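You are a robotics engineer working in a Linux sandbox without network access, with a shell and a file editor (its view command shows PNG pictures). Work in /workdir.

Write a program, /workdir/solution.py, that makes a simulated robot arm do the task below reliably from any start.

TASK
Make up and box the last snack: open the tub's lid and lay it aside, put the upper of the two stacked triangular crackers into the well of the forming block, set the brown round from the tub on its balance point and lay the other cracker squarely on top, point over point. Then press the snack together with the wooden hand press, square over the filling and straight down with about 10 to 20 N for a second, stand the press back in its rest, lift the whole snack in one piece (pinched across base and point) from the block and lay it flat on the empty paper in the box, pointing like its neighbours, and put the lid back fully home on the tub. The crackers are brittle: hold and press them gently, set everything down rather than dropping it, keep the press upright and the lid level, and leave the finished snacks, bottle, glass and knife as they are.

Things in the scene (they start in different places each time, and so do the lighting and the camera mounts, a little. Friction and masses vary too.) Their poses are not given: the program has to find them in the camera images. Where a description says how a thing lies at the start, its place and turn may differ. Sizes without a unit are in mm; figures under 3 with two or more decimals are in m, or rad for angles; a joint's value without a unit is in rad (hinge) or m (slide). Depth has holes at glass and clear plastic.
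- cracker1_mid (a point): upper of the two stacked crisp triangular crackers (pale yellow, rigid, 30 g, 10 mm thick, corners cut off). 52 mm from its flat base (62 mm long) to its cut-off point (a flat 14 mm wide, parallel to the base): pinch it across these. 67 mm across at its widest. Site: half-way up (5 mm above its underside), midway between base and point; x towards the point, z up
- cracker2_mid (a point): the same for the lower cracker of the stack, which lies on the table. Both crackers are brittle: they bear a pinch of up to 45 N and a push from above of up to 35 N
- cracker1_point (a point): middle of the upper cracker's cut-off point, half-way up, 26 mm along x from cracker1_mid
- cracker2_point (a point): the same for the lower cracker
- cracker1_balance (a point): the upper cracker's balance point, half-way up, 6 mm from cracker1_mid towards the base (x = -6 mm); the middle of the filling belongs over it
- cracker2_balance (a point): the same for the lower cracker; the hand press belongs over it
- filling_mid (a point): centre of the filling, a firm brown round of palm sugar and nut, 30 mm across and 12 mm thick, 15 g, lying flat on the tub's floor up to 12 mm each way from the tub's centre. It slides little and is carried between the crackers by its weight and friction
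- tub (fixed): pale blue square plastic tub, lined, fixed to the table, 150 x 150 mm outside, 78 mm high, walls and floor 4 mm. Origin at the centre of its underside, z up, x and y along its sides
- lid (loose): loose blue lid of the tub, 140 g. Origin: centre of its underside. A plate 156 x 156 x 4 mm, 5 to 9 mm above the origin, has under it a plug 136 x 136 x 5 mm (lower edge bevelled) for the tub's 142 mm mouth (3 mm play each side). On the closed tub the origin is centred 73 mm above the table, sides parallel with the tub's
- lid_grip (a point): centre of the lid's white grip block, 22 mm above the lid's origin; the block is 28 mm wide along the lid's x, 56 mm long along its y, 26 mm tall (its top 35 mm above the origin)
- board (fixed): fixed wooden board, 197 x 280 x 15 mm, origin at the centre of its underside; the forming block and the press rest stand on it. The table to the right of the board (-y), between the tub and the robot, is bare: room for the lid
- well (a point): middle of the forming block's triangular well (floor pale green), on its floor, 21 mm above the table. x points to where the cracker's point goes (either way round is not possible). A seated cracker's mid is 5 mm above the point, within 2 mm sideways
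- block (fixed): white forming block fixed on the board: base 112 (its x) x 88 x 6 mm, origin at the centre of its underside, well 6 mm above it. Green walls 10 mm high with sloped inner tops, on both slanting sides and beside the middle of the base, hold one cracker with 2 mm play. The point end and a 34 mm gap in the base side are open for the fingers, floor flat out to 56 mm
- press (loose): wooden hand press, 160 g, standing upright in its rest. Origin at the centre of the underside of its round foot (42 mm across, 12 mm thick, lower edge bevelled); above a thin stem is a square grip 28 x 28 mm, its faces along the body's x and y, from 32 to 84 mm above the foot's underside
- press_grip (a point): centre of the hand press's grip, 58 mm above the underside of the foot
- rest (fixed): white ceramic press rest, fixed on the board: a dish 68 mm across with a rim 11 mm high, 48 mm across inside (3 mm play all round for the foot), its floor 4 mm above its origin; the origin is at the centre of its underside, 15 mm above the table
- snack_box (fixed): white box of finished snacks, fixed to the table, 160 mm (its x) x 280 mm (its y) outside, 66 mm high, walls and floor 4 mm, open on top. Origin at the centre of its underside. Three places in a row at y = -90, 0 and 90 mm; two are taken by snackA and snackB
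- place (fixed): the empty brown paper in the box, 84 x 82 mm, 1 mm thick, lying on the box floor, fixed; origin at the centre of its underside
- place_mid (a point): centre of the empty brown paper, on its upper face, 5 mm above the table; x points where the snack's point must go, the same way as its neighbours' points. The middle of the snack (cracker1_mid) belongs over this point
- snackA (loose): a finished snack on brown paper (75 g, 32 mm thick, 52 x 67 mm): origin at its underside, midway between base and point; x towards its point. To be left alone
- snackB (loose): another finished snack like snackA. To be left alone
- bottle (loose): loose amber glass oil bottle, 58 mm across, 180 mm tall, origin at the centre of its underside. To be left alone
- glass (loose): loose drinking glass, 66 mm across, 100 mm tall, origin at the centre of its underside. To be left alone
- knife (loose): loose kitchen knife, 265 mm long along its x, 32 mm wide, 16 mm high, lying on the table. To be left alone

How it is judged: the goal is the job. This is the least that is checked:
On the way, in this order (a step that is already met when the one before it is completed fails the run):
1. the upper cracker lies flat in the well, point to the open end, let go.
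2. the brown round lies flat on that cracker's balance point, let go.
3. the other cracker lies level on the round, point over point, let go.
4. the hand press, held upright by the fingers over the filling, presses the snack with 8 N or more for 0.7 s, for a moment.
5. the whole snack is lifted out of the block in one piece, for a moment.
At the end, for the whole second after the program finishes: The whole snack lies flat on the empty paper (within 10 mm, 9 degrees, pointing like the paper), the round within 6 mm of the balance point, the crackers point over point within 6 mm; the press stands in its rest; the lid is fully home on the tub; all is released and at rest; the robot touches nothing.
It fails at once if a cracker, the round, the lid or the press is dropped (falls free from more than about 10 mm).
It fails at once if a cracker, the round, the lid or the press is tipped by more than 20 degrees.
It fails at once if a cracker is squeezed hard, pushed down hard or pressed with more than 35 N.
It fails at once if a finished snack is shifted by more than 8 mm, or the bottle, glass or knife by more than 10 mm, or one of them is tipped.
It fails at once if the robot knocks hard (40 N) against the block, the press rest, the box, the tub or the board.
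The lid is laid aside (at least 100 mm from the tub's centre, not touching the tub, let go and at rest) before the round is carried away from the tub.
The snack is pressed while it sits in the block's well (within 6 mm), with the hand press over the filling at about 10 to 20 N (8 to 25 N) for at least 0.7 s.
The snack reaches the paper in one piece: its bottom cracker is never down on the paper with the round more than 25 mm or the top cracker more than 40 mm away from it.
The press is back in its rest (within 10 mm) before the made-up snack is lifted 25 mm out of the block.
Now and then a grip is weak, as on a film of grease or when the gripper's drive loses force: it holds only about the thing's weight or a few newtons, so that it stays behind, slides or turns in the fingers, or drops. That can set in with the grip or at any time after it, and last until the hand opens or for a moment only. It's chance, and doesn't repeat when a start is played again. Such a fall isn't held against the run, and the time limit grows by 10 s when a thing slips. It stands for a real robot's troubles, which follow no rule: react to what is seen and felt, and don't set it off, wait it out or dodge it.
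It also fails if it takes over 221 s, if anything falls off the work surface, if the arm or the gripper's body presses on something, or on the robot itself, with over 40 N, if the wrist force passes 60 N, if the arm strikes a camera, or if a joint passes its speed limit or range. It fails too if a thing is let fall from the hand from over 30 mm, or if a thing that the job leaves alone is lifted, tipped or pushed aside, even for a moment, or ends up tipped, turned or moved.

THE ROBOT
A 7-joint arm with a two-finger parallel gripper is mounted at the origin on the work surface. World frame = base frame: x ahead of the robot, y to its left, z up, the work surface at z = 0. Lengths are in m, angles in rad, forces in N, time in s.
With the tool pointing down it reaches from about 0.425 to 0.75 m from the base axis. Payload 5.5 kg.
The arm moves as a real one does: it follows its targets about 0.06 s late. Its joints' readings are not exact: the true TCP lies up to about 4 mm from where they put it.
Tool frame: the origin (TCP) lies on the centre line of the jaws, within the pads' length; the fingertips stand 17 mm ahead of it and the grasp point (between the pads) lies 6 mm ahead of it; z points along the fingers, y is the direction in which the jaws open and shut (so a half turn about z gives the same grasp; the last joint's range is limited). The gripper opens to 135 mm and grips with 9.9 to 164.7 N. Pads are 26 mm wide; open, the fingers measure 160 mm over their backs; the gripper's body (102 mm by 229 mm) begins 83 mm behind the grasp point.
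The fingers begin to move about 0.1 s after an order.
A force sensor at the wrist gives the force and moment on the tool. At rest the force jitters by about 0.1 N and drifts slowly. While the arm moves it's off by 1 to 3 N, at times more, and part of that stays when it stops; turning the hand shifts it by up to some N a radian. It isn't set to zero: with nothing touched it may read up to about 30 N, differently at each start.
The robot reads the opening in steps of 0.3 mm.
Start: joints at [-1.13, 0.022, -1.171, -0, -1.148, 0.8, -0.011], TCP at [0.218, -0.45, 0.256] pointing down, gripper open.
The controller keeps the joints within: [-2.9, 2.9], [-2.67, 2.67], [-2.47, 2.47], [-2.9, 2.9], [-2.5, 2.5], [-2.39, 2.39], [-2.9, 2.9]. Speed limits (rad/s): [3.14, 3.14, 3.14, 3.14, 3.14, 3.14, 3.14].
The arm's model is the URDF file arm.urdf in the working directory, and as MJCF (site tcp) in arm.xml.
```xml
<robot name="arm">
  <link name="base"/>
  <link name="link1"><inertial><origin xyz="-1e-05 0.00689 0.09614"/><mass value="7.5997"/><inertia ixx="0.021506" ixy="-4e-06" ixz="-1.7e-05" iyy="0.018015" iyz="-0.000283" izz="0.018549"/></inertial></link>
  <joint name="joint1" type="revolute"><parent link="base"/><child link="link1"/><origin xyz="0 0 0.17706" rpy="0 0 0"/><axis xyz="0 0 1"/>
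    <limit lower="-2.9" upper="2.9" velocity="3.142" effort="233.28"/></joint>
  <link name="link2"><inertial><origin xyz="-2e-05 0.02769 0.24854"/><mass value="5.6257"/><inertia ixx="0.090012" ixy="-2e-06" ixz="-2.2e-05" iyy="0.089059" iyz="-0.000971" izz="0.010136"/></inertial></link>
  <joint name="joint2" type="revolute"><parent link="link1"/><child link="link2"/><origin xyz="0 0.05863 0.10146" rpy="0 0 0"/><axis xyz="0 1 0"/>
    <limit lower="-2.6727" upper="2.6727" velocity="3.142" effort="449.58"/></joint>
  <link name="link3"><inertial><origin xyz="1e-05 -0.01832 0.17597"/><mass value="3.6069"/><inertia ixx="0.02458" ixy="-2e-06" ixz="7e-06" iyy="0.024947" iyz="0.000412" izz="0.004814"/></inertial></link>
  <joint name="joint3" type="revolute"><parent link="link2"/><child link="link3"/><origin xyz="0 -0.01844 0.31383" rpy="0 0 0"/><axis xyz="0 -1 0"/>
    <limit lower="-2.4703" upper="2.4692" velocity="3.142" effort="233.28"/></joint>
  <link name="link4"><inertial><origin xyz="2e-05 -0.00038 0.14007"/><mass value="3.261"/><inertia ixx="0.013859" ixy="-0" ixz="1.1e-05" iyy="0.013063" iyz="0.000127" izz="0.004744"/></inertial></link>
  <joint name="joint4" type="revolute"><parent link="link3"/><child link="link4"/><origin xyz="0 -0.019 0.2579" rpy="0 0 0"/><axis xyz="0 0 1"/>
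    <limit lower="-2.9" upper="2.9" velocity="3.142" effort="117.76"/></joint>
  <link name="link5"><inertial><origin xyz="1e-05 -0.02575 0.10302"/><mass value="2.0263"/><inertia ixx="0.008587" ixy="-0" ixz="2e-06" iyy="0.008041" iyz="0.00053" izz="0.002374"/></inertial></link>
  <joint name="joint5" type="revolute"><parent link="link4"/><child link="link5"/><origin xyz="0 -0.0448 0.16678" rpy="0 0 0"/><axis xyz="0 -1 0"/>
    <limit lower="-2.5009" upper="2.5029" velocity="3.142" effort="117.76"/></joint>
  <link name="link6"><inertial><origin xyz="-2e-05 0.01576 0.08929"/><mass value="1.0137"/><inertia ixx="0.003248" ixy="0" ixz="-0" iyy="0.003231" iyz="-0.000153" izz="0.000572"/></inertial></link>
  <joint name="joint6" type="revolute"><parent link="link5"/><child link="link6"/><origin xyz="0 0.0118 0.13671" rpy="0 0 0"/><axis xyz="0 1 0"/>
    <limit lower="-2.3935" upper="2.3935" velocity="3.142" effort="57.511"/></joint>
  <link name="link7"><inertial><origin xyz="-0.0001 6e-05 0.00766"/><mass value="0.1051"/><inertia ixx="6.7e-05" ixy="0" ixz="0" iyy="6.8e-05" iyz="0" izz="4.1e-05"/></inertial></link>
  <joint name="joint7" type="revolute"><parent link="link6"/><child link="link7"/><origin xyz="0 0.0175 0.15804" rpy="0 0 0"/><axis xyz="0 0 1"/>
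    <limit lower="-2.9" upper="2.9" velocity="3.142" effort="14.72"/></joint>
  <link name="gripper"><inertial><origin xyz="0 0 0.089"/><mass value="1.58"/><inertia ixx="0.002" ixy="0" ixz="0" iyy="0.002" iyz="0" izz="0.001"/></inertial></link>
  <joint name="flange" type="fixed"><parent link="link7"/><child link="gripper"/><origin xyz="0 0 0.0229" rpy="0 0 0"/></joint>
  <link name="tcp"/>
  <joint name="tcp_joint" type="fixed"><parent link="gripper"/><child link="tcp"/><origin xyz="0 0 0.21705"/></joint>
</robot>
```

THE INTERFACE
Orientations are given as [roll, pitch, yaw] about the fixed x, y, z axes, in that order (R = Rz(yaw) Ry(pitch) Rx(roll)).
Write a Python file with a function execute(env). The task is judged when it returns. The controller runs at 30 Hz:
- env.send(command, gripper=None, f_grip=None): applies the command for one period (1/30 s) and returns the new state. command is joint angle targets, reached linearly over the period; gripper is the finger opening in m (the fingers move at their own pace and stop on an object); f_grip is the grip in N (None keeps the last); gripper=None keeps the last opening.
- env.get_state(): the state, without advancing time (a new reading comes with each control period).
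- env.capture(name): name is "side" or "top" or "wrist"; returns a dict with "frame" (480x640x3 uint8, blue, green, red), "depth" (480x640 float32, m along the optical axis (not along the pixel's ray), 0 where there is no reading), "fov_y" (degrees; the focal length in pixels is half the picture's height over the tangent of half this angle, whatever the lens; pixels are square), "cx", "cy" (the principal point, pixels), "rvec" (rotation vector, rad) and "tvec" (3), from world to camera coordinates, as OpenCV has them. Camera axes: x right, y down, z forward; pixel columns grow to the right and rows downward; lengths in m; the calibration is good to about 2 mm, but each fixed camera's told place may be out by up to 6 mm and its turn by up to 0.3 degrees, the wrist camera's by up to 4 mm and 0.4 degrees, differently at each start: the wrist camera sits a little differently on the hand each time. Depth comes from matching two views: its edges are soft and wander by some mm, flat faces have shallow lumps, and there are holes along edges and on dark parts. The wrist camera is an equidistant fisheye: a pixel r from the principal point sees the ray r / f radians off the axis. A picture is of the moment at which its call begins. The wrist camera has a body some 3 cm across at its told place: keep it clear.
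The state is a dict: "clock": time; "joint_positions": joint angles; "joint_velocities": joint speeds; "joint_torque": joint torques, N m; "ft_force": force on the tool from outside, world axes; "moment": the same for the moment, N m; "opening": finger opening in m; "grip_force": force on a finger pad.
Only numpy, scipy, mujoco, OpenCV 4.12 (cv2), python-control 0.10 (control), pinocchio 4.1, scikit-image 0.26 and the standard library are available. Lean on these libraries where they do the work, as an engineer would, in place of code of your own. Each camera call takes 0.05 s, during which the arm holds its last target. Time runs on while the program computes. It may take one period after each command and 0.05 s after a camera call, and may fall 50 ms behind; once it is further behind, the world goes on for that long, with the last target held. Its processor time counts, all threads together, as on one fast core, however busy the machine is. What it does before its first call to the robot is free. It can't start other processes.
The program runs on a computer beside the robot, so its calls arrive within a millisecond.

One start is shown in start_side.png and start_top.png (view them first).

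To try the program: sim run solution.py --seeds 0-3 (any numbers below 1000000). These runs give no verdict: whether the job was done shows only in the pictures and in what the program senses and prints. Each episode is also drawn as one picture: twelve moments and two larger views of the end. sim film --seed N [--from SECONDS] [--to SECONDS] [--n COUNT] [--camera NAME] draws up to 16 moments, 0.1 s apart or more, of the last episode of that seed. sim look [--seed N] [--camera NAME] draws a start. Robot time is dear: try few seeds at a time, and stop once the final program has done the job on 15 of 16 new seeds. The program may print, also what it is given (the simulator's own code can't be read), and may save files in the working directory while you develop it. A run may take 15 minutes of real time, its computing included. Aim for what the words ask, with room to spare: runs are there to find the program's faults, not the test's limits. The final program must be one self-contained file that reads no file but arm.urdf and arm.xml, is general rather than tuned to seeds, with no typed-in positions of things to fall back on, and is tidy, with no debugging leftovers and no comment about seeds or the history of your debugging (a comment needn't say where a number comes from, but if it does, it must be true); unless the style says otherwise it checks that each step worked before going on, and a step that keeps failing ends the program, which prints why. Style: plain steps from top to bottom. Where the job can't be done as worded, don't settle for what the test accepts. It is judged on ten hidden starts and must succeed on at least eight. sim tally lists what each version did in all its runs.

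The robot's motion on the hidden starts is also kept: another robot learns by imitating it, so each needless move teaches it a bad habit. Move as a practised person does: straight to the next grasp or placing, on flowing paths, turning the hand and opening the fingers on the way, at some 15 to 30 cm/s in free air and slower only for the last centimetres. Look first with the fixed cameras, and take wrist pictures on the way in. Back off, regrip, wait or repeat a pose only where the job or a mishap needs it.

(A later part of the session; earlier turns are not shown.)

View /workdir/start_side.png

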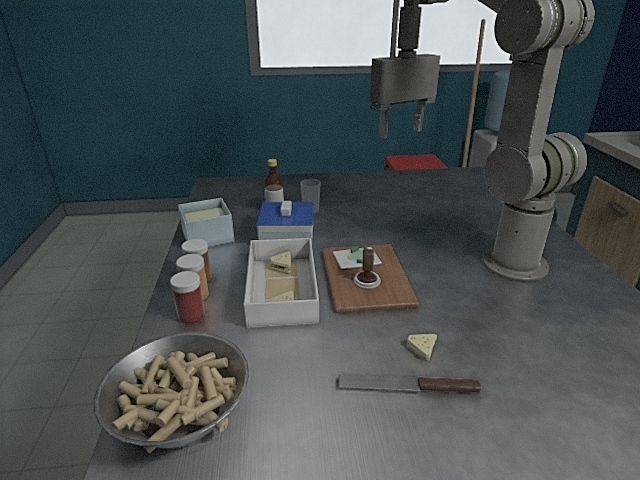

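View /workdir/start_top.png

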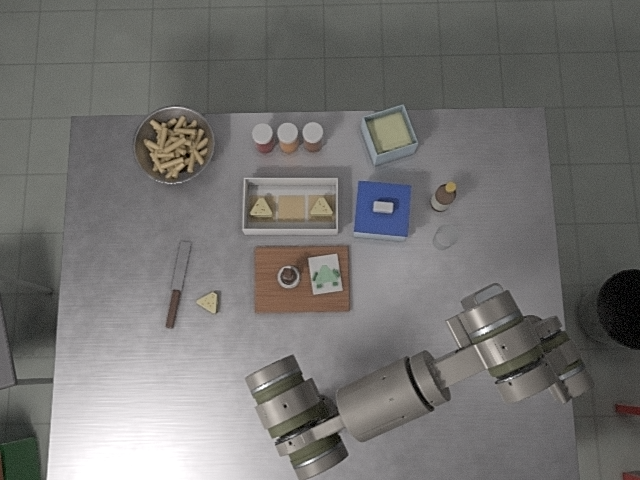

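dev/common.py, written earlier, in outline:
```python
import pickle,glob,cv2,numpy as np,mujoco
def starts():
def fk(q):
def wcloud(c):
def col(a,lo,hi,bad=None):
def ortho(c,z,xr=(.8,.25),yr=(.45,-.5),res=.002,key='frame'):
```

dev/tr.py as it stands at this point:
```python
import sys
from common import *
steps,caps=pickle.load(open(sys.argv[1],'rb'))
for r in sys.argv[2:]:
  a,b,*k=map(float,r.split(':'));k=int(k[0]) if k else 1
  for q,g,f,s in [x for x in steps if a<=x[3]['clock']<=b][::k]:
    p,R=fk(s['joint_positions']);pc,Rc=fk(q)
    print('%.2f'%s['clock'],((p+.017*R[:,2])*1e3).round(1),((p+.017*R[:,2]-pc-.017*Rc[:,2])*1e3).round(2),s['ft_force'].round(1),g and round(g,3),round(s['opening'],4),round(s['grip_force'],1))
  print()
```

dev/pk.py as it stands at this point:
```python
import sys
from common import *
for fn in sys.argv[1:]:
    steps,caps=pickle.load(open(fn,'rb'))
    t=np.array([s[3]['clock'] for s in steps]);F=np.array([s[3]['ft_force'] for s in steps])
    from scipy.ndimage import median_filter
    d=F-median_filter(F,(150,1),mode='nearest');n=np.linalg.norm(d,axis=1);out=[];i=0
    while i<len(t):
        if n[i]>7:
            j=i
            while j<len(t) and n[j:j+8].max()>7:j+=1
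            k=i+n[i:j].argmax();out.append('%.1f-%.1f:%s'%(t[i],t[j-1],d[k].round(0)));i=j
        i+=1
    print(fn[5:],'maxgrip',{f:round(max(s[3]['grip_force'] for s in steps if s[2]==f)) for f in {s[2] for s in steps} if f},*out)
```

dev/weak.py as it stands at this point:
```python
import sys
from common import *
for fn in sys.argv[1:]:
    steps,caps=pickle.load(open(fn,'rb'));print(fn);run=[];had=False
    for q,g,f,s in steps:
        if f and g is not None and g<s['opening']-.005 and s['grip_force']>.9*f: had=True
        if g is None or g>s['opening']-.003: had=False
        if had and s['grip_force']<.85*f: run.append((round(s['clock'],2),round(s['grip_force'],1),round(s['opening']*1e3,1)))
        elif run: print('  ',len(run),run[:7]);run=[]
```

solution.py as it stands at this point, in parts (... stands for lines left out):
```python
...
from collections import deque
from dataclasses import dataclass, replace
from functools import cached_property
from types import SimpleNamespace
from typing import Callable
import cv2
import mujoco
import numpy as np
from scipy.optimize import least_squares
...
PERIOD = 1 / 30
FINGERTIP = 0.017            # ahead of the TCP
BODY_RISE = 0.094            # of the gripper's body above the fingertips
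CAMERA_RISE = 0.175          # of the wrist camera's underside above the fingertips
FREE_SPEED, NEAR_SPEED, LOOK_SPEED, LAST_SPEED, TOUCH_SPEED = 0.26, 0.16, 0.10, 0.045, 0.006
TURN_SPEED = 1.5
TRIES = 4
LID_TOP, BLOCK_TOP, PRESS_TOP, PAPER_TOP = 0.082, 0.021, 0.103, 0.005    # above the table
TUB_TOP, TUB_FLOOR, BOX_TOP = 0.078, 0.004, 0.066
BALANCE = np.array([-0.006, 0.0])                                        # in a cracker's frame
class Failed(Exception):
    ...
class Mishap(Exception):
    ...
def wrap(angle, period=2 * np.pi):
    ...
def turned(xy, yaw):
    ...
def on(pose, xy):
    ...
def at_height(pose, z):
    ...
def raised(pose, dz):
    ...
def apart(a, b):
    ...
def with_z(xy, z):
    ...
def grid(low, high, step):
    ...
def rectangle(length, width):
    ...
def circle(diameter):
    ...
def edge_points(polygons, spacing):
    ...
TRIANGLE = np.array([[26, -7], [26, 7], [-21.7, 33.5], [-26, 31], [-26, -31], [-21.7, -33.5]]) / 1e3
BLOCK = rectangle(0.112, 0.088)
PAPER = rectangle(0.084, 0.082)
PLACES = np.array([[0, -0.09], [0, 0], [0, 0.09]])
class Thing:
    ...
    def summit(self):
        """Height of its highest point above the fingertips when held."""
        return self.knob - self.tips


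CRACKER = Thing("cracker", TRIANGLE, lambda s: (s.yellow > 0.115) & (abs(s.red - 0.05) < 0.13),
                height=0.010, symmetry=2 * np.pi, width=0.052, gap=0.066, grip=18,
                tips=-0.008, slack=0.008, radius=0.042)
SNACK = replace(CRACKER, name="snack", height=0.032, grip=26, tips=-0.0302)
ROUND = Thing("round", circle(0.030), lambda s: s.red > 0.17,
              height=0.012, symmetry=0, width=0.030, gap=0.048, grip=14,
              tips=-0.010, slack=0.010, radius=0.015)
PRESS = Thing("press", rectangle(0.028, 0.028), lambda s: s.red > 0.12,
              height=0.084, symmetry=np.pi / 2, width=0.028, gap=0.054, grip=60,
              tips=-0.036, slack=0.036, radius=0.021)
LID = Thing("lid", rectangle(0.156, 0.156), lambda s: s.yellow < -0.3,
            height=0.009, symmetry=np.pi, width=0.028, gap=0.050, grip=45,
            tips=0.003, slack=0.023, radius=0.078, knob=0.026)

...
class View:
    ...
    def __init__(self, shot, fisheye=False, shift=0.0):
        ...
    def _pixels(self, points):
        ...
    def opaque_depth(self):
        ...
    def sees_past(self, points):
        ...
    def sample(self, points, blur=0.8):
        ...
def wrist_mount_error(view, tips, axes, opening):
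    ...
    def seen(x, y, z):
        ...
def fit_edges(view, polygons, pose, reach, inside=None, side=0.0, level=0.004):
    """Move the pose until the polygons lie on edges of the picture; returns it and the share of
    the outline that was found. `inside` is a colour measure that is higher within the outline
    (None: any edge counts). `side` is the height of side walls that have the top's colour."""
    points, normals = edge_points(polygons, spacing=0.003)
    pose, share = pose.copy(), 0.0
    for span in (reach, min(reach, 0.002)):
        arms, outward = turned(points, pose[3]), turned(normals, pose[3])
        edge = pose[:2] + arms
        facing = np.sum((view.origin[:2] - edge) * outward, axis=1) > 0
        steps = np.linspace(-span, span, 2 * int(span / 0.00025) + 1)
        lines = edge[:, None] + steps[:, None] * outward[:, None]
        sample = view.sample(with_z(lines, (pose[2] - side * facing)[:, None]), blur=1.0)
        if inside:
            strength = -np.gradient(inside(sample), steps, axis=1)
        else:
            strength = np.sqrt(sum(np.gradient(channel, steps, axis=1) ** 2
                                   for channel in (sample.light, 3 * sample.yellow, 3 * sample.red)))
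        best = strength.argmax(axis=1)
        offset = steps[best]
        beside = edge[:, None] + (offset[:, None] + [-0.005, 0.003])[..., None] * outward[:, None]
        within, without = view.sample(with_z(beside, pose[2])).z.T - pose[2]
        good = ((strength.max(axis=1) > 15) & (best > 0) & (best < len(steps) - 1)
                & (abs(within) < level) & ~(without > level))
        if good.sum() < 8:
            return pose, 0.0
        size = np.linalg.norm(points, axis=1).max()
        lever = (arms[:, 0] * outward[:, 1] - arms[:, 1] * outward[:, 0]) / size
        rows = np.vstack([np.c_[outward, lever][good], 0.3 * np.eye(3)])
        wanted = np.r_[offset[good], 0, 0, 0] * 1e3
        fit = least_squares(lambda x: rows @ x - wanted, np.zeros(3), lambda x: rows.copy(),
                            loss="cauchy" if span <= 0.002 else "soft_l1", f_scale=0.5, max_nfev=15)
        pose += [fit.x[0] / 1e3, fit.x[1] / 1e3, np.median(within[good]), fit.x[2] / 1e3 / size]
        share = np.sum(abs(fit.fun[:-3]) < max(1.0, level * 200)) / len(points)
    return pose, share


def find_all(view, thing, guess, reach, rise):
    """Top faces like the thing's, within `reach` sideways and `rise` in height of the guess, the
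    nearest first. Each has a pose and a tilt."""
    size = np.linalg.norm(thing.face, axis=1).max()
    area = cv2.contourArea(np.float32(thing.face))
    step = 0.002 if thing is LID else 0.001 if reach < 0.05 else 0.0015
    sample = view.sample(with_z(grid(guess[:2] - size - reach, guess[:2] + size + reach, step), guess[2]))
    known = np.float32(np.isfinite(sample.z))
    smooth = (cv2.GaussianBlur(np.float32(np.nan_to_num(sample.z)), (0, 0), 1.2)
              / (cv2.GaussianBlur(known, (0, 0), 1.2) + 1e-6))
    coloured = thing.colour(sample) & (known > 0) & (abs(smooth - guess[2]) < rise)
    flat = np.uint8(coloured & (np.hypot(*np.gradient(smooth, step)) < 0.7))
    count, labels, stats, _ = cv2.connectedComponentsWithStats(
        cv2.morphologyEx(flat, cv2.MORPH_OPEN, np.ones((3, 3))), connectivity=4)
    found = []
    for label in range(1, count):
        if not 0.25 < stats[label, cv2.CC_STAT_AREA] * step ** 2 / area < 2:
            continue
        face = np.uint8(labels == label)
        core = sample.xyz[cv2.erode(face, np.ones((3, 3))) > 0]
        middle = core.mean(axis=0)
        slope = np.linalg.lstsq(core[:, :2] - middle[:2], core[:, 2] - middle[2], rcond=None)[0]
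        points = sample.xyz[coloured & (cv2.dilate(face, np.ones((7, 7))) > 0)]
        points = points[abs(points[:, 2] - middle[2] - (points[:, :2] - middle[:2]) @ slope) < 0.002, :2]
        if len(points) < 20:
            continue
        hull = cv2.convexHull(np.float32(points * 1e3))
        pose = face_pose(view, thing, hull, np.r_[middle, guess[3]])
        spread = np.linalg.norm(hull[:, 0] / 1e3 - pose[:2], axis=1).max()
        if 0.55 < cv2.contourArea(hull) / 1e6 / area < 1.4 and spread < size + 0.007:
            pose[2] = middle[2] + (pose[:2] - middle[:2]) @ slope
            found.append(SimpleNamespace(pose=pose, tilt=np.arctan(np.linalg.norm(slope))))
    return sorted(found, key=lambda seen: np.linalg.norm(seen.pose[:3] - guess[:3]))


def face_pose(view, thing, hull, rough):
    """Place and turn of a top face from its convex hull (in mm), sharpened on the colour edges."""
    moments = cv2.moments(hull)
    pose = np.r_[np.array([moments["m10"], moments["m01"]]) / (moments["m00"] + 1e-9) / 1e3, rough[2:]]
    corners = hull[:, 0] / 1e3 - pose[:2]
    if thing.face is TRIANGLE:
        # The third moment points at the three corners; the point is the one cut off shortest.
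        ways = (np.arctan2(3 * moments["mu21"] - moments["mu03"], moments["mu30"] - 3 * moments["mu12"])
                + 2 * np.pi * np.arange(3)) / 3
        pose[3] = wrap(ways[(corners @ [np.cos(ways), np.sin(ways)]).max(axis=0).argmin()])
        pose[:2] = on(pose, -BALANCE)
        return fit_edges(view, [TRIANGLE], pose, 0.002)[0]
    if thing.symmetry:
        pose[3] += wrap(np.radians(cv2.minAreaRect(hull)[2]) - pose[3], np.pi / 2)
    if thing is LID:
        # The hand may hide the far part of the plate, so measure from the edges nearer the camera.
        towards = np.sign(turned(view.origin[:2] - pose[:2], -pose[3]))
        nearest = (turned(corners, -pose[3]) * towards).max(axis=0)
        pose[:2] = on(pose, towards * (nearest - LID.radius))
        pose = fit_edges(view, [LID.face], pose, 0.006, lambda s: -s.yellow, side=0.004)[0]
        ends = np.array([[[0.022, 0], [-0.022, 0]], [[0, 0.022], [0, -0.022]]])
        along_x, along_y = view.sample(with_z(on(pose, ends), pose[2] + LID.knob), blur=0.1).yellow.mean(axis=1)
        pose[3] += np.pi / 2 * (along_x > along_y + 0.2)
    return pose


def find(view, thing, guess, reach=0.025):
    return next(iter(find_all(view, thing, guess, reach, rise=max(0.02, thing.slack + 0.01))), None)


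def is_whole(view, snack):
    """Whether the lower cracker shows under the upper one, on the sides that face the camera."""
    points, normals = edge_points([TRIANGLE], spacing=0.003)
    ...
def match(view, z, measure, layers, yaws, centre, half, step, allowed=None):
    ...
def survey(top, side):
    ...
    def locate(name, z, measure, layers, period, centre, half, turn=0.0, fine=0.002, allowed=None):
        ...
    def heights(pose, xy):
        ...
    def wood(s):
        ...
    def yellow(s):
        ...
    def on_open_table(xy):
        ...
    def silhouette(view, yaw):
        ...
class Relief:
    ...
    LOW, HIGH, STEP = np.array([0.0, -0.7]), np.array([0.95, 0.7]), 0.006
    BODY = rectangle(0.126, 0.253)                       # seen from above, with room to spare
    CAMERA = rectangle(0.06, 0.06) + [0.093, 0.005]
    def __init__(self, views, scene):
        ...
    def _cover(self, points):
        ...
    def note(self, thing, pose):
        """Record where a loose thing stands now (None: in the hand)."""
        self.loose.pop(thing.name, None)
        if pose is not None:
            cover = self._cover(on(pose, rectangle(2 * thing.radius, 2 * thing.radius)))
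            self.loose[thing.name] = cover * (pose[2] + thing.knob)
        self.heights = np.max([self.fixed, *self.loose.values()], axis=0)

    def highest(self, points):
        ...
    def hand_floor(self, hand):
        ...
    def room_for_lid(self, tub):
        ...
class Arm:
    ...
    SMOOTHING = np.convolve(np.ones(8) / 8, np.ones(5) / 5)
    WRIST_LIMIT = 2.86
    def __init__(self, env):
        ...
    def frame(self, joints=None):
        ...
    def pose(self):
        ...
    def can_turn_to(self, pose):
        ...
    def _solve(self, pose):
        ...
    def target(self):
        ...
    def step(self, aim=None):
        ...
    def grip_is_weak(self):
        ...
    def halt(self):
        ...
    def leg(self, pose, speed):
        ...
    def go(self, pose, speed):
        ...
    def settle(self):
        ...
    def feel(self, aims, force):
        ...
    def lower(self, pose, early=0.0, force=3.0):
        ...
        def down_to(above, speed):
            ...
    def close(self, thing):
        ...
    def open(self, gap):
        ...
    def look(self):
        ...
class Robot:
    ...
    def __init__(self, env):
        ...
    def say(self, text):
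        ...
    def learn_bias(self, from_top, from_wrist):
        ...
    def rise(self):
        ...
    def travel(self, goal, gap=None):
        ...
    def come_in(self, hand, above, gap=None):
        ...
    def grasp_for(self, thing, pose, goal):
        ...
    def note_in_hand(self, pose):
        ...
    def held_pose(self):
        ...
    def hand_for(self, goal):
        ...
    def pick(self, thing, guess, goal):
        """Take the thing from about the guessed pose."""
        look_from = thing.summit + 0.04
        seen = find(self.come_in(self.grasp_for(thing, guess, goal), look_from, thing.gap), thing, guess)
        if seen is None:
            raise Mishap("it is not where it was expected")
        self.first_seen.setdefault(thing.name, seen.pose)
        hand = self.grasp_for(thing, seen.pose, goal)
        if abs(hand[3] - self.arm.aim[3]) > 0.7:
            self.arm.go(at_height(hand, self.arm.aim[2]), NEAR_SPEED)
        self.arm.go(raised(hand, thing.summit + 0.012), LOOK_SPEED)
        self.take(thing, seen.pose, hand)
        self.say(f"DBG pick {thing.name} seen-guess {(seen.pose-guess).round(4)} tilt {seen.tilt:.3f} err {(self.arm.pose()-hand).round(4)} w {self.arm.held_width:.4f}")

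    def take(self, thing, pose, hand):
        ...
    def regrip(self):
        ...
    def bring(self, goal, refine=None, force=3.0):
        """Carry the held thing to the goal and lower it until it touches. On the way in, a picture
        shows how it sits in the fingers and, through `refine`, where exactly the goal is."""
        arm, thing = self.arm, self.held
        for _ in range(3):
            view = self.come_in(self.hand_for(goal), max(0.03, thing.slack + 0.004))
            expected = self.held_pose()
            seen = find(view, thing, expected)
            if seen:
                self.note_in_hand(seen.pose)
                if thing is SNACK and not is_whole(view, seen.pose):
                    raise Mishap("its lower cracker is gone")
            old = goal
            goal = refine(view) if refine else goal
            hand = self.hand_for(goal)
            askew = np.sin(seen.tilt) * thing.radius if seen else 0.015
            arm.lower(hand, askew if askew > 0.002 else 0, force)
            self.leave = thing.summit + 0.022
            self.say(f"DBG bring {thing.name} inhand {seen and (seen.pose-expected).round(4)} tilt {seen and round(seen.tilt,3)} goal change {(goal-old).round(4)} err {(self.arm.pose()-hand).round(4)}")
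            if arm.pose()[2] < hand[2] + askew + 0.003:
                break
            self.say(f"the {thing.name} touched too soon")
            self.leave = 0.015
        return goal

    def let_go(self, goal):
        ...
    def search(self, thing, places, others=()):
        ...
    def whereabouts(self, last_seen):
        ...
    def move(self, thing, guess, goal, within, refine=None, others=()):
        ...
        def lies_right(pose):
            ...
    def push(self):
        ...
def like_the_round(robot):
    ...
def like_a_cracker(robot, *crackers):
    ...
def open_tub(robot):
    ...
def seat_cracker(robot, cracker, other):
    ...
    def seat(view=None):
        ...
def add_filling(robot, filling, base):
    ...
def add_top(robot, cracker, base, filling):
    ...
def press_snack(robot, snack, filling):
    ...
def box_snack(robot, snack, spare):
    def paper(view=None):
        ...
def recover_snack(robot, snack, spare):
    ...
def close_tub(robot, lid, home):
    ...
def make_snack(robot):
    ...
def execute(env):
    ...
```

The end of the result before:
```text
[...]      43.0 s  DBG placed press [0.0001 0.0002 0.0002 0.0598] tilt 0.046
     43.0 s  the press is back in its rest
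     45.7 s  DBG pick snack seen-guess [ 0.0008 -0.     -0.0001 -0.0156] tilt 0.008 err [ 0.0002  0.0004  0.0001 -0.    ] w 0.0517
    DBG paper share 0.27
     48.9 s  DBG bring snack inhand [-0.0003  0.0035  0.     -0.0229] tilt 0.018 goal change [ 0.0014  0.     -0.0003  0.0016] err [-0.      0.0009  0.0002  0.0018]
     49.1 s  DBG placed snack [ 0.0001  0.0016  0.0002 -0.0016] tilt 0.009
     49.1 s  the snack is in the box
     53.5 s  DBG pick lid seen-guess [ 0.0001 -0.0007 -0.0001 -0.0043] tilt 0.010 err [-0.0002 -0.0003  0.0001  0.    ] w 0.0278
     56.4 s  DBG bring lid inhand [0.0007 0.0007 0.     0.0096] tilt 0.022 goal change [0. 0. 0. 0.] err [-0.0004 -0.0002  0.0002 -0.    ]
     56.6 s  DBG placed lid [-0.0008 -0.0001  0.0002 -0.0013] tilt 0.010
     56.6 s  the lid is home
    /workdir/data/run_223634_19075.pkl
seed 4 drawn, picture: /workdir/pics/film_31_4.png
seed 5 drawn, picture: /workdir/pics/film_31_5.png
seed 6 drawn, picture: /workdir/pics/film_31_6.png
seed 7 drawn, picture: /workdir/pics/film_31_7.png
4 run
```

```bash
cd /workdir; cat > dev/show.py <<'E'
import sys;sys.path.insert(0,'/workdir')
from common import *
import solution as S
o=[]
for a in sys.argv[1:]:
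  f,t,th=a.split(':');th=getattr(S,th)
  steps,caps=pickle.load(open(glob.glob('data/run_*%s.pkl'%f)[0],'rb'))
  n,s,c=caps[2];p,R=fk(s['joint_positions']);e=S.wrist_mount_error(S.View(c,True),p+.017*R[:,2],R,.135)
  n,s,c=min(caps[3:],key=lambda x:abs(x[1]['clock']-float(t)))
  p,R=fk(s['joint_positions']);v=S.View(c,True,R@e);tip=p+.017*R[:,2]
  im=c['frame'].copy();W=wcloud(c)+R@e;L=np.log(cv2.GaussianBlur(im.astype('f4'),(0,0),1)+4)
  r=S.find_all(v,th,np.r_[tip[:2],tip[2]-th.tips-.02,0],.04,.1);print(a,round(s['clock'],2),tip,[(x.pose,round(x.tilt,2)) for x in r])
  sl=np.s_[150:390,200:440];ims=[cv2.resize(x[sl],None,fx=2,fy=2) for x in(np.clip(im*(110/im[sl].mean()),0,255).astype('u1'),col(W[...,2]-tip[2],-.09,.04,c['depth']==0),col(L[...,2]-L[...,1] if th.face is not S.TRIANGLE else L[...,1]-L[...,0],-.1,.4))]
  for x in r:
    u,w,_=v._pixels(S.with_z(S.on(x.pose,th.face),x.pose[2]));cv2.polylines(ims[0],[np.int32(np.c_[(u-199.75)*2,(w-149.75)*2].round())],True,(0,0,255))
  o.append(np.vstack(ims))
cv2.imwrite('pics/a.png',np.hstack(o))
E
python dev/show.py 19069:16.9:ROUND 19074:41.9:SNACK 19073:13.3:CRACKER 19075:13.4:CRACKER; python dev/tr.py data/run_223634_19075.pkl 17.1:17.9 20.7:21.4; python dev/pk.py data/run_2236*; python dev/weak.py data/run_2235* data/run_2236*
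```

View /workdir/pics/a.png

```text
19069:16.9:ROUND 16.9 [ 0.6304 -0.2376  0.0856] []
19074:41.9:SNACK 41.93 [0.4342 0.0995 0.023 ] [(array([ 0.4268,  0.101 ,  0.0533, -2.1873]), np.float64(0.01))]
19073:13.3:CRACKER 13.26 [ 0.4284 -0.0514  0.0833] [(array([ 0.4303, -0.0499,  0.091 ,  0.0125]), np.float64(0.01))]
19075:13.4:CRACKER 13.38 [ 0.4324 -0.0305  0.0827] [(array([ 0.4357, -0.028 ,  0.0909, -0.0729]), np.float64(0.01))]
17.10 [ 503.5 -253.8   19.8] [-1.85  1.19  1.3 ] [ 1.9 -5.1 -0. ] 0.048 0.0481 0.0
17.13 [ 503.6 -253.9   17.6] [-1.68  1.04  1.37] [ 1.3 -5.   0.7] 0.048 0.0481 0.0
17.17 [ 503.7 -254.1   15.7] [-1.49  0.9   1.46] [ 1.5 -6.4  0.9] 0.048 0.0481 0.0
17.20 [ 504.  -254.2   14.1] [-1.25  0.74  1.62] [ 2.  -5.5  1. ] 0.048 0.0481 0.0
17.23 [ 504.3 -254.4   12.7] [-0.92  0.55  1.82] [ 1.8 -5.9  0.8] 0.048 0.0481 0.0
17.27 [ 504.6 -254.6   11.6] [-0.57  0.35  2.02] [ 1.9 -6.1  0.2] 0.048 0.0481 0.0
17.30 [ 505.  -254.8   10.6] [-0.25  0.18  2.17] [ 2.  -5.6  1.2] 0.048 0.0481 0.0
17.33 [ 505.3 -254.9    9.8] [0.04 0.03 2.26] [ 1.4 -5.7  0.2] 0.048 0.0481 0.0
17.37 [ 505.5 -255.     9.2] [ 0.25 -0.08  2.32] [ 1.7 -5.7  0.9] 0.048 0.0481 0.0
17.40 [ 505.6 -255.1    8.6] [ 0.41 -0.17  2.32] [ 1.1 -5.8  0.5] 0.048 0.0481 0.0
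17.43 [ 505.7 -255.2    8.2] [ 0.53 -0.24  2.26] [ 1.4 -5.9  0.6] 0.048 0.0481 0.0
17.47 [ 505.8 -255.2    7.9] [ 0.62 -0.29  2.18] [ 1.7 -6.  -0.1] 0.048 0.0481 0.0
17.50 [ 505.9 -255.3    7.7] [ 0.69 -0.32  2.09] [ 1.5 -5.7 -0.2] 0.012 0.0481 0.0
17.53 [ 506.  -255.3    7.6] [ 0.74 -0.35  2.02] [ 1.5 -5.4  0.2] 0.012 0.0481 0.0
17.57 [ 506.  -255.3    7.6] [ 0.77 -0.36  1.97] [ 1.7 -5.4  0.3] 0.012 0.0481 0.0
17.60 [ 506.  -255.3    7.6] [ 0.78 -0.37  1.96] [ 1.6 -5.5  0.4] 0.012 0.0458 0.0
17.63 [ 506.  -255.3    7.6] [ 0.8  -0.38  1.96] [ 1.4 -5.7  0.6] 0.012 0.0412 0.0
17.67 [ 506.  -255.3    7.6] [ 0.81 -0.38  1.97] [ 1.6 -5.4  0.5] 0.012 0.0356 0.0
17.70 [ 506.  -255.3    7.6] [ 0.82 -0.39  1.96] [ 1.6 -5.4  0.5] 0.012 0.0294 13.2
17.73 [ 506.  -255.3    7.6] [ 0.82 -0.39  1.96] [ 1.4 -5.5  0.8] 0.012 0.0294 14.0
17.77 [ 506.  -255.3    7.6] [ 0.82 -0.39  1.96] [ 1.6 -5.6  0.3] 0.012 0.0294 14.0
17.80 [ 506.  -255.3    7.6] [ 0.82 -0.39  1.95] [ 1.5 -5.5  0.5] 0.012 0.0294 14.0
17.83 [ 506.  -255.3    7.6] [ 0.81 -0.39  1.9 ] [ 1.7 -5.7  0.3] 0.012 0.0294 14.0
17.87 [ 506.  -255.3    7.5] [ 0.81 -0.39  1.7 ] [ 1.3 -5.3 10. ] 0.012 0.0294 14.0
17.90 [ 505.8 -255.2    7.2] [ 0.6  -0.28  1.24] [ 0.5 -4.5 -0.6] 0.012 0.0294 11.6

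20.72 [434.1 -43.8  34.1] [ 0.93 -0.05  1.7 ] [ 1.2 -5.7  0.3] 0.012 0.0294 9.6
20.75 [434.1 -43.8  33.9] [ 0.94 -0.04  1.72] [ 1.5 -5.6  0.7] 0.012 0.0294 9.6
20.78 [434.1 -43.8  33.8] [ 0.95 -0.05  1.74] [ 1.4 -5.8  0.7] 0.012 0.0294 9.6
20.82 [434.1 -43.8  33.5] [ 0.94 -0.05  1.64] [ 1.9 -5.5  1.9] 0.012 0.0294 9.6
20.85 [434.1 -43.8  33.1] [ 0.94 -0.05  1.49] [ 2.4 -5.5  1.8] 0.012 0.0294 9.6
20.88 [434.  -43.8  32.8] [ 0.91 -0.05  1.35] [ 2.1 -5.6  1.7] 0.012 0.0294 9.6
20.92 [434.  -43.8  32.4] [ 0.84 -0.04  1.2 ] [ 2.  -5.3  1.7] 0.012 0.0294 9.6
20.95 [433.9 -43.7  32.1] [ 0.73 -0.02  1.05] [ 2.3 -5.7  1.6] 0.012 0.0294 9.6
20.98 [433.8 -43.7  31.7] [ 0.64 -0.01  0.92] [ 2.1 -5.6  1.6] 0.012 0.0294 9.6
21.02 [433.7 -43.7  31.4] [ 0.55 -0.    0.81] [ 1.8 -5.2  3.2] 0.012 0.0298 10.9
21.05 [433.9 -43.7  31.4] [ 0.19 -0.03 -0.02] [ 1.9 -6.   6.2] 0.012 0.0298 10.1
21.08 [433.9 -43.8  31.4] [ 0.24 -0.03 -0.01] [ 1.4 -5.6  5.1] 0.048 0.0298 9.3
21.12 [433.9 -43.8  31.4] [ 0.24 -0.03 -0.02] [ 1.2 -5.7  5.2] 0.048 0.0298 9.5
21.15 [433.9 -43.8  31.4] [ 0.24 -0.03 -0.01] [ 1.3 -6.   5.2] 0.048 0.0298 9.6
21.18 [433.7 -43.7  31.4] [ 0.06  0.   -0.04] [-6.2 -4.  11.8] 0.048 0.032 5.7
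21.22 [433.8 -43.7  31.4] [ 0.11 -0.01 -0.03] [-3.2 -4.5 10.6] 0.048 0.0366 5.0
21.25 [433.9 -43.7  31.4] [ 0.19 -0.02 -0.01] [-0.7 -4.3  9.6] 0.048 0.0419 4.4
21.28 [433.5 -43.7  31.4] [-0.2   0.05 -0.04] [-18.6  -0.1  26.1] 0.048 0.0448 12.9
21.37 [433.7 -43.7  31.4] [ 0.02  0.01 -0.02] [-9.1 -2.6 21.3] 0.048 0.0474 10.0
21.40 [433.6 -43.7  31.4] [-0.05  0.02 -0.07] [-12.7  -2.3  24.2] 0.048 0.0474 11.6

run_223620_19074.pkl maxgrip {45: 45, 14: 14, 18: 18, 26: 27, 60: 60} 6.4-6.5:[-5.  4. 12.] 13.8-14.0:[-4. -1. 13.] 21.3-21.4:[-3. -2.  9.] 27.3-27.4:[-5. -0. 11.] 33.5-33.6:[-3. -0.  8.] 33.9-35.3:[-6. -0. 16.] 38.0-38.1:[-4.  2. 10.] 42.3-42.5:[-8. 22. 13.] 47.1-47.2:[-4. -1.  6.]
run_223634_19075.pkl maxgrip {45: 45, 14: 14, 18: 18, 26: 26, 60: 60} 14.5-14.6:[-2.  0. 12.] 17.9-17.9:[-0.  0.  9.] 21.2-21.6:[-20.   6.  25.] 25.4-25.5:[-5.  1. 15.] 32.8-33.0:[-4.  1. 11.] 38.6-38.7:[-3. -1. 10.] 39.0-40.4:[-5.  0. 16.] 56.4-56.4:[-3.  0.  7.]
data/run_223559_19069.pkl
data/run_223598_19073.pkl
data/run_223620_19074.pkl
   12 [(41.37, 8.2, 52.0), (41.4, 3.1, 52.0), (41.43, 2.3, 52.0), (41.47, 2.2, 52.0), (41.5, 2.1, 52.0), (41.53, 2.1, 52.0), (41.57, 2.1, 52.0)]
data/run_223634_19075.pkl
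   3 [(4.0, 25.3, 27.8), (4.03, 11.7, 27.8), (4.07, 9.7, 28.1)]
   94 [(17.9, 11.6, 29.4), (17.93, 10.1, 29.4), (17.97, 9.7, 29.4), (18.0, 9.7, 29.4), (18.03, 9.6, 29.4), (18.07, 9.6, 29.4), (18.1, 9.6, 29.4)]
```

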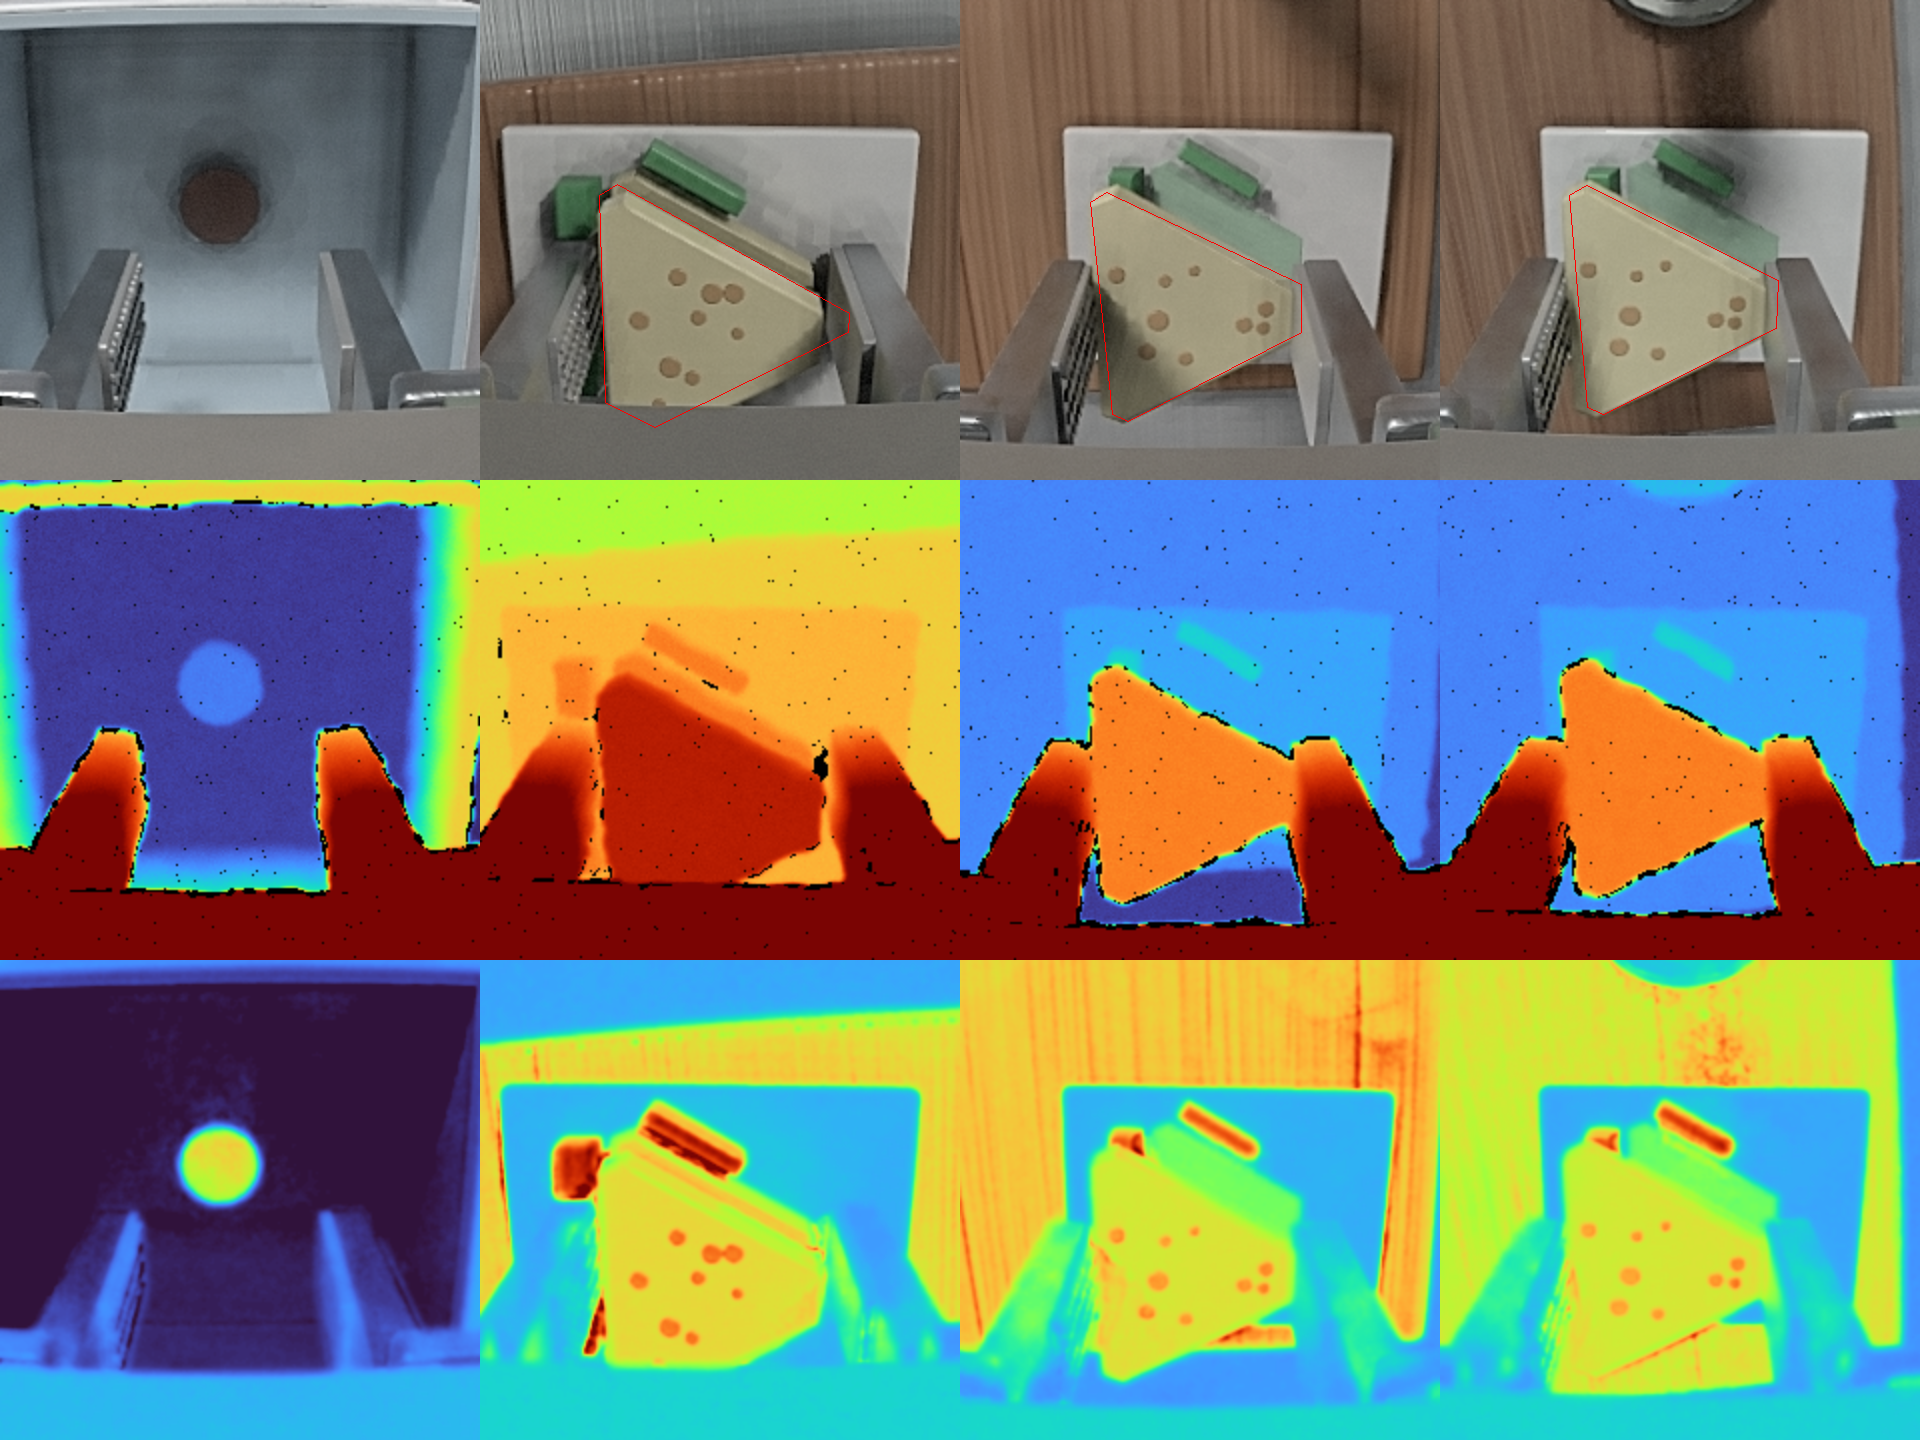

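```bash
cd /workdir; cat > dev/ed.py <<'E'
s=open('/workdir/solution.py').read()
def rep(a,b):
    global s
    assert s.count(a)>=1,a
    s=s.replace(a,b)
def span(a,b,new):
    global s
    i=s.index(a);j=s.index(b,i) if b else len(s);s=s[:i]+new+s[j:]
def save(): open('/workdir/solution.py','w').write(s)
E
python - <<'E'
exec(open('dev/ed.py').read())
rep("lambda s: s.red > 0.17","lambda s: s.red > 0.09")
rep("lambda s: s.red > 0.12","lambda s: s.red > 0.09")
rep("def find_all(view, thing, guess, reach, rise):","def find_all(view, thing, guess, reach, rise, same_turn=False):")
rep('''nearest first. Each has a pose and a tilt."""''','''nearest first. Each has a pose and a tilt. With `same_turn` the guess's yaw is about right."""''')
span('        pose = face_pose(view','    return sorted(found','''        if not 0.55 < cv2.contourArea(hull) / 1e6 / area < 1.5:
            continue
        pose = face_pose(view, thing, hull, np.r_[middle, guess[3]], slope, same_turn)
        rim, outward = edge_points([thing.face], spacing=0.004)
        rim = on(pose, rim + 0.007 * outward)[None]
        level = middle[2] + (rim - middle[:2]) @ slope
        beyond = view.sample(with_z(rim, level))
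        if np.mean(thing.colour(beyond) & (abs(beyond.z - level) < 0.003)) < 0.2:    # the face ends there
            pose[2] = middle[2] + (pose[:2] - middle[:2]) @ slope
            found.append(SimpleNamespace(pose=pose, tilt=np.arctan(np.linalg.norm(slope))))
''')
rep("def face_pose(view, thing, hull, rough):","def face_pose(view, thing, hull, rough, slope, same_turn):")
span('        pose[3] = wrap(ways[','    if thing.symmetry:','''        extents = (corners @ [np.cos(ways), np.sin(ways)]).max(axis=0)
        pose[3] = wrap(ways[np.argmin(abs(wrap(ways - rough[3])) if same_turn else extents)])
        pose[:2] = on(pose, -BALANCE)

        def on_top(s):
            return np.clip(np.nan_to_num((s.z - rough[2] - (s.xyz[..., :2] - rough[:2]) @ slope) / 0.008, nan=-1), -1, 0)

        level = 0.004 + size_of(thing) * np.linalg.norm(slope)
        pose = fit_edges(view, [TRIANGLE], pose, 0.005, on_top, level=level)[0]
        return fit_edges(view, [TRIANGLE], pose, 0.0015, level=level)[0]
''')
rep("size_of(thing)","thing.radius")
rep('''def find(view, thing, guess, reach=0.025):
    return next(iter(find_all(view, thing, guess, reach, rise=max(0.02, thing.slack + 0.01))), None)''','''def find(view, thing, guess, same_turn=True):
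    """The thing at about the guessed pose, or None."""
    return next(iter(find_all(view, thing, guess, 0.025, max(0.02, thing.slack + 0.01), same_turn)), None)''')
rep('''        seen = find(self.come_in(self.grasp_for(thing, guess, goal), look_from, thing.gap), thing, guess)''','''        view = self.come_in(self.grasp_for(thing, guess, goal), look_from, thing.gap)
        seen = find(view, thing, guess, same_turn=False)''')
rep("    for span in (reach, min(reach, 0.002)):","    for span in (reach, min(reach, 0.002)):")
save()
E
cat > dev/t6.py <<'E'
import sys,time;sys.path.insert(0,'/workdir')
from common import *
import solution as S
np.set_printoptions(precision=1)
for f in sorted(glob.glob('data/run_*'))[-12:]:
  steps,caps=pickle.load(open(f,'rb'));o=[];ts=[]
  n,s,c=caps[2];p,R=fk(s['joint_positions']);e=S.wrist_mount_error(S.View(c,True),p+.017*R[:,2],R,.135)
  for n,s,c in caps[3:]:
    if not .05<s['opening']<.053 or s['grip_force']<1: continue
    p,R=fk(s['joint_positions']);tip=p+.017*R[:,2];psi=np.arctan2(R[1,0],R[0,0])
    t0=time.process_time();v=S.View(c,True,R@e)
    r=S.find(v,S.CRACKER,np.r_[tip[:2],tip[2]+.018,S.wrap(psi-np.pi/2,np.pi)]);ts.append(time.process_time()-t0)
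    o.append(r and np.r_[S.turned(r.pose[:2]-tip[:2],-psi)*1e3,np.degrees(S.wrap(r.pose[3]-psi+np.pi/2,np.pi))])
  print(*o,round(max(ts),3))
E
python dev/t6.py; python dev/show.py 19069:16.9:ROUND 19069:18.8:ROUND 19073:13.3:CRACKER 19075:13.4:CRACKER
```

```text
[ 2.1 -3.1  3.1] [ 0.1 -1.3  0.5] 0.03
[ 1.8 -3.3  1. ] [ 0.3 -0.6  0.4] [ 0.3 -0.5 -0.6] 0.017
[ 1.8 -4.   0.4] [ 0.3 -0.7  0.7] [ 1.6 -3.2 -1.3] 0.025
[ 3.4 -3.3  0.9] [ 1.7 -0.8  2.3] [ 1.  -0.5  1.6] 0.023
[ 1.9 -3.9  0. ] [ 0.5 -0.8  0.9] [-0.2 -0.5  0. ] 0.028
[ 1.7 -2.2  2.8] [ 0.6 -1.6  1.3] [ 1.  -1.   0.3] 0.028
[ 1.8 -1.1  3.2] 0.029
[ 1.5 -1.7  2.6] [ 1.  -0.6  0.7] [ 0.5  0.1 -0.3] 0.028
[ 1.1 -0.9  1.8] [ 1.2 -1.2  2. ] [-0.6 -1.3 -4.7] 0.025
[ 2.8 -2.5  2.8] [ 1.1 -0.3  0.7] [ 1.1 -3.  -2. ] 0.027
19069:16.9:ROUND 16.9 [ 0.6304 -0.2376  0.0856] [(array([ 0.6266, -0.2347,  0.0154,  0.    ]), np.float64(0.04))]
19069:18.8:ROUND 18.77 [ 0.5899 -0.2446  0.1587] []
19073:13.3:CRACKER 13.26 [ 0.4284 -0.0514  0.0833] [(array([ 0.4301, -0.05  ,  0.091 ,  0.0128]), np.float64(0.01))]
19075:13.4:CRACKER 13.38 [ 0.4324 -0.0305  0.0827] [(array([ 0.4351, -0.0281,  0.0909, -0.0474]), np.float64(0.01))]
```

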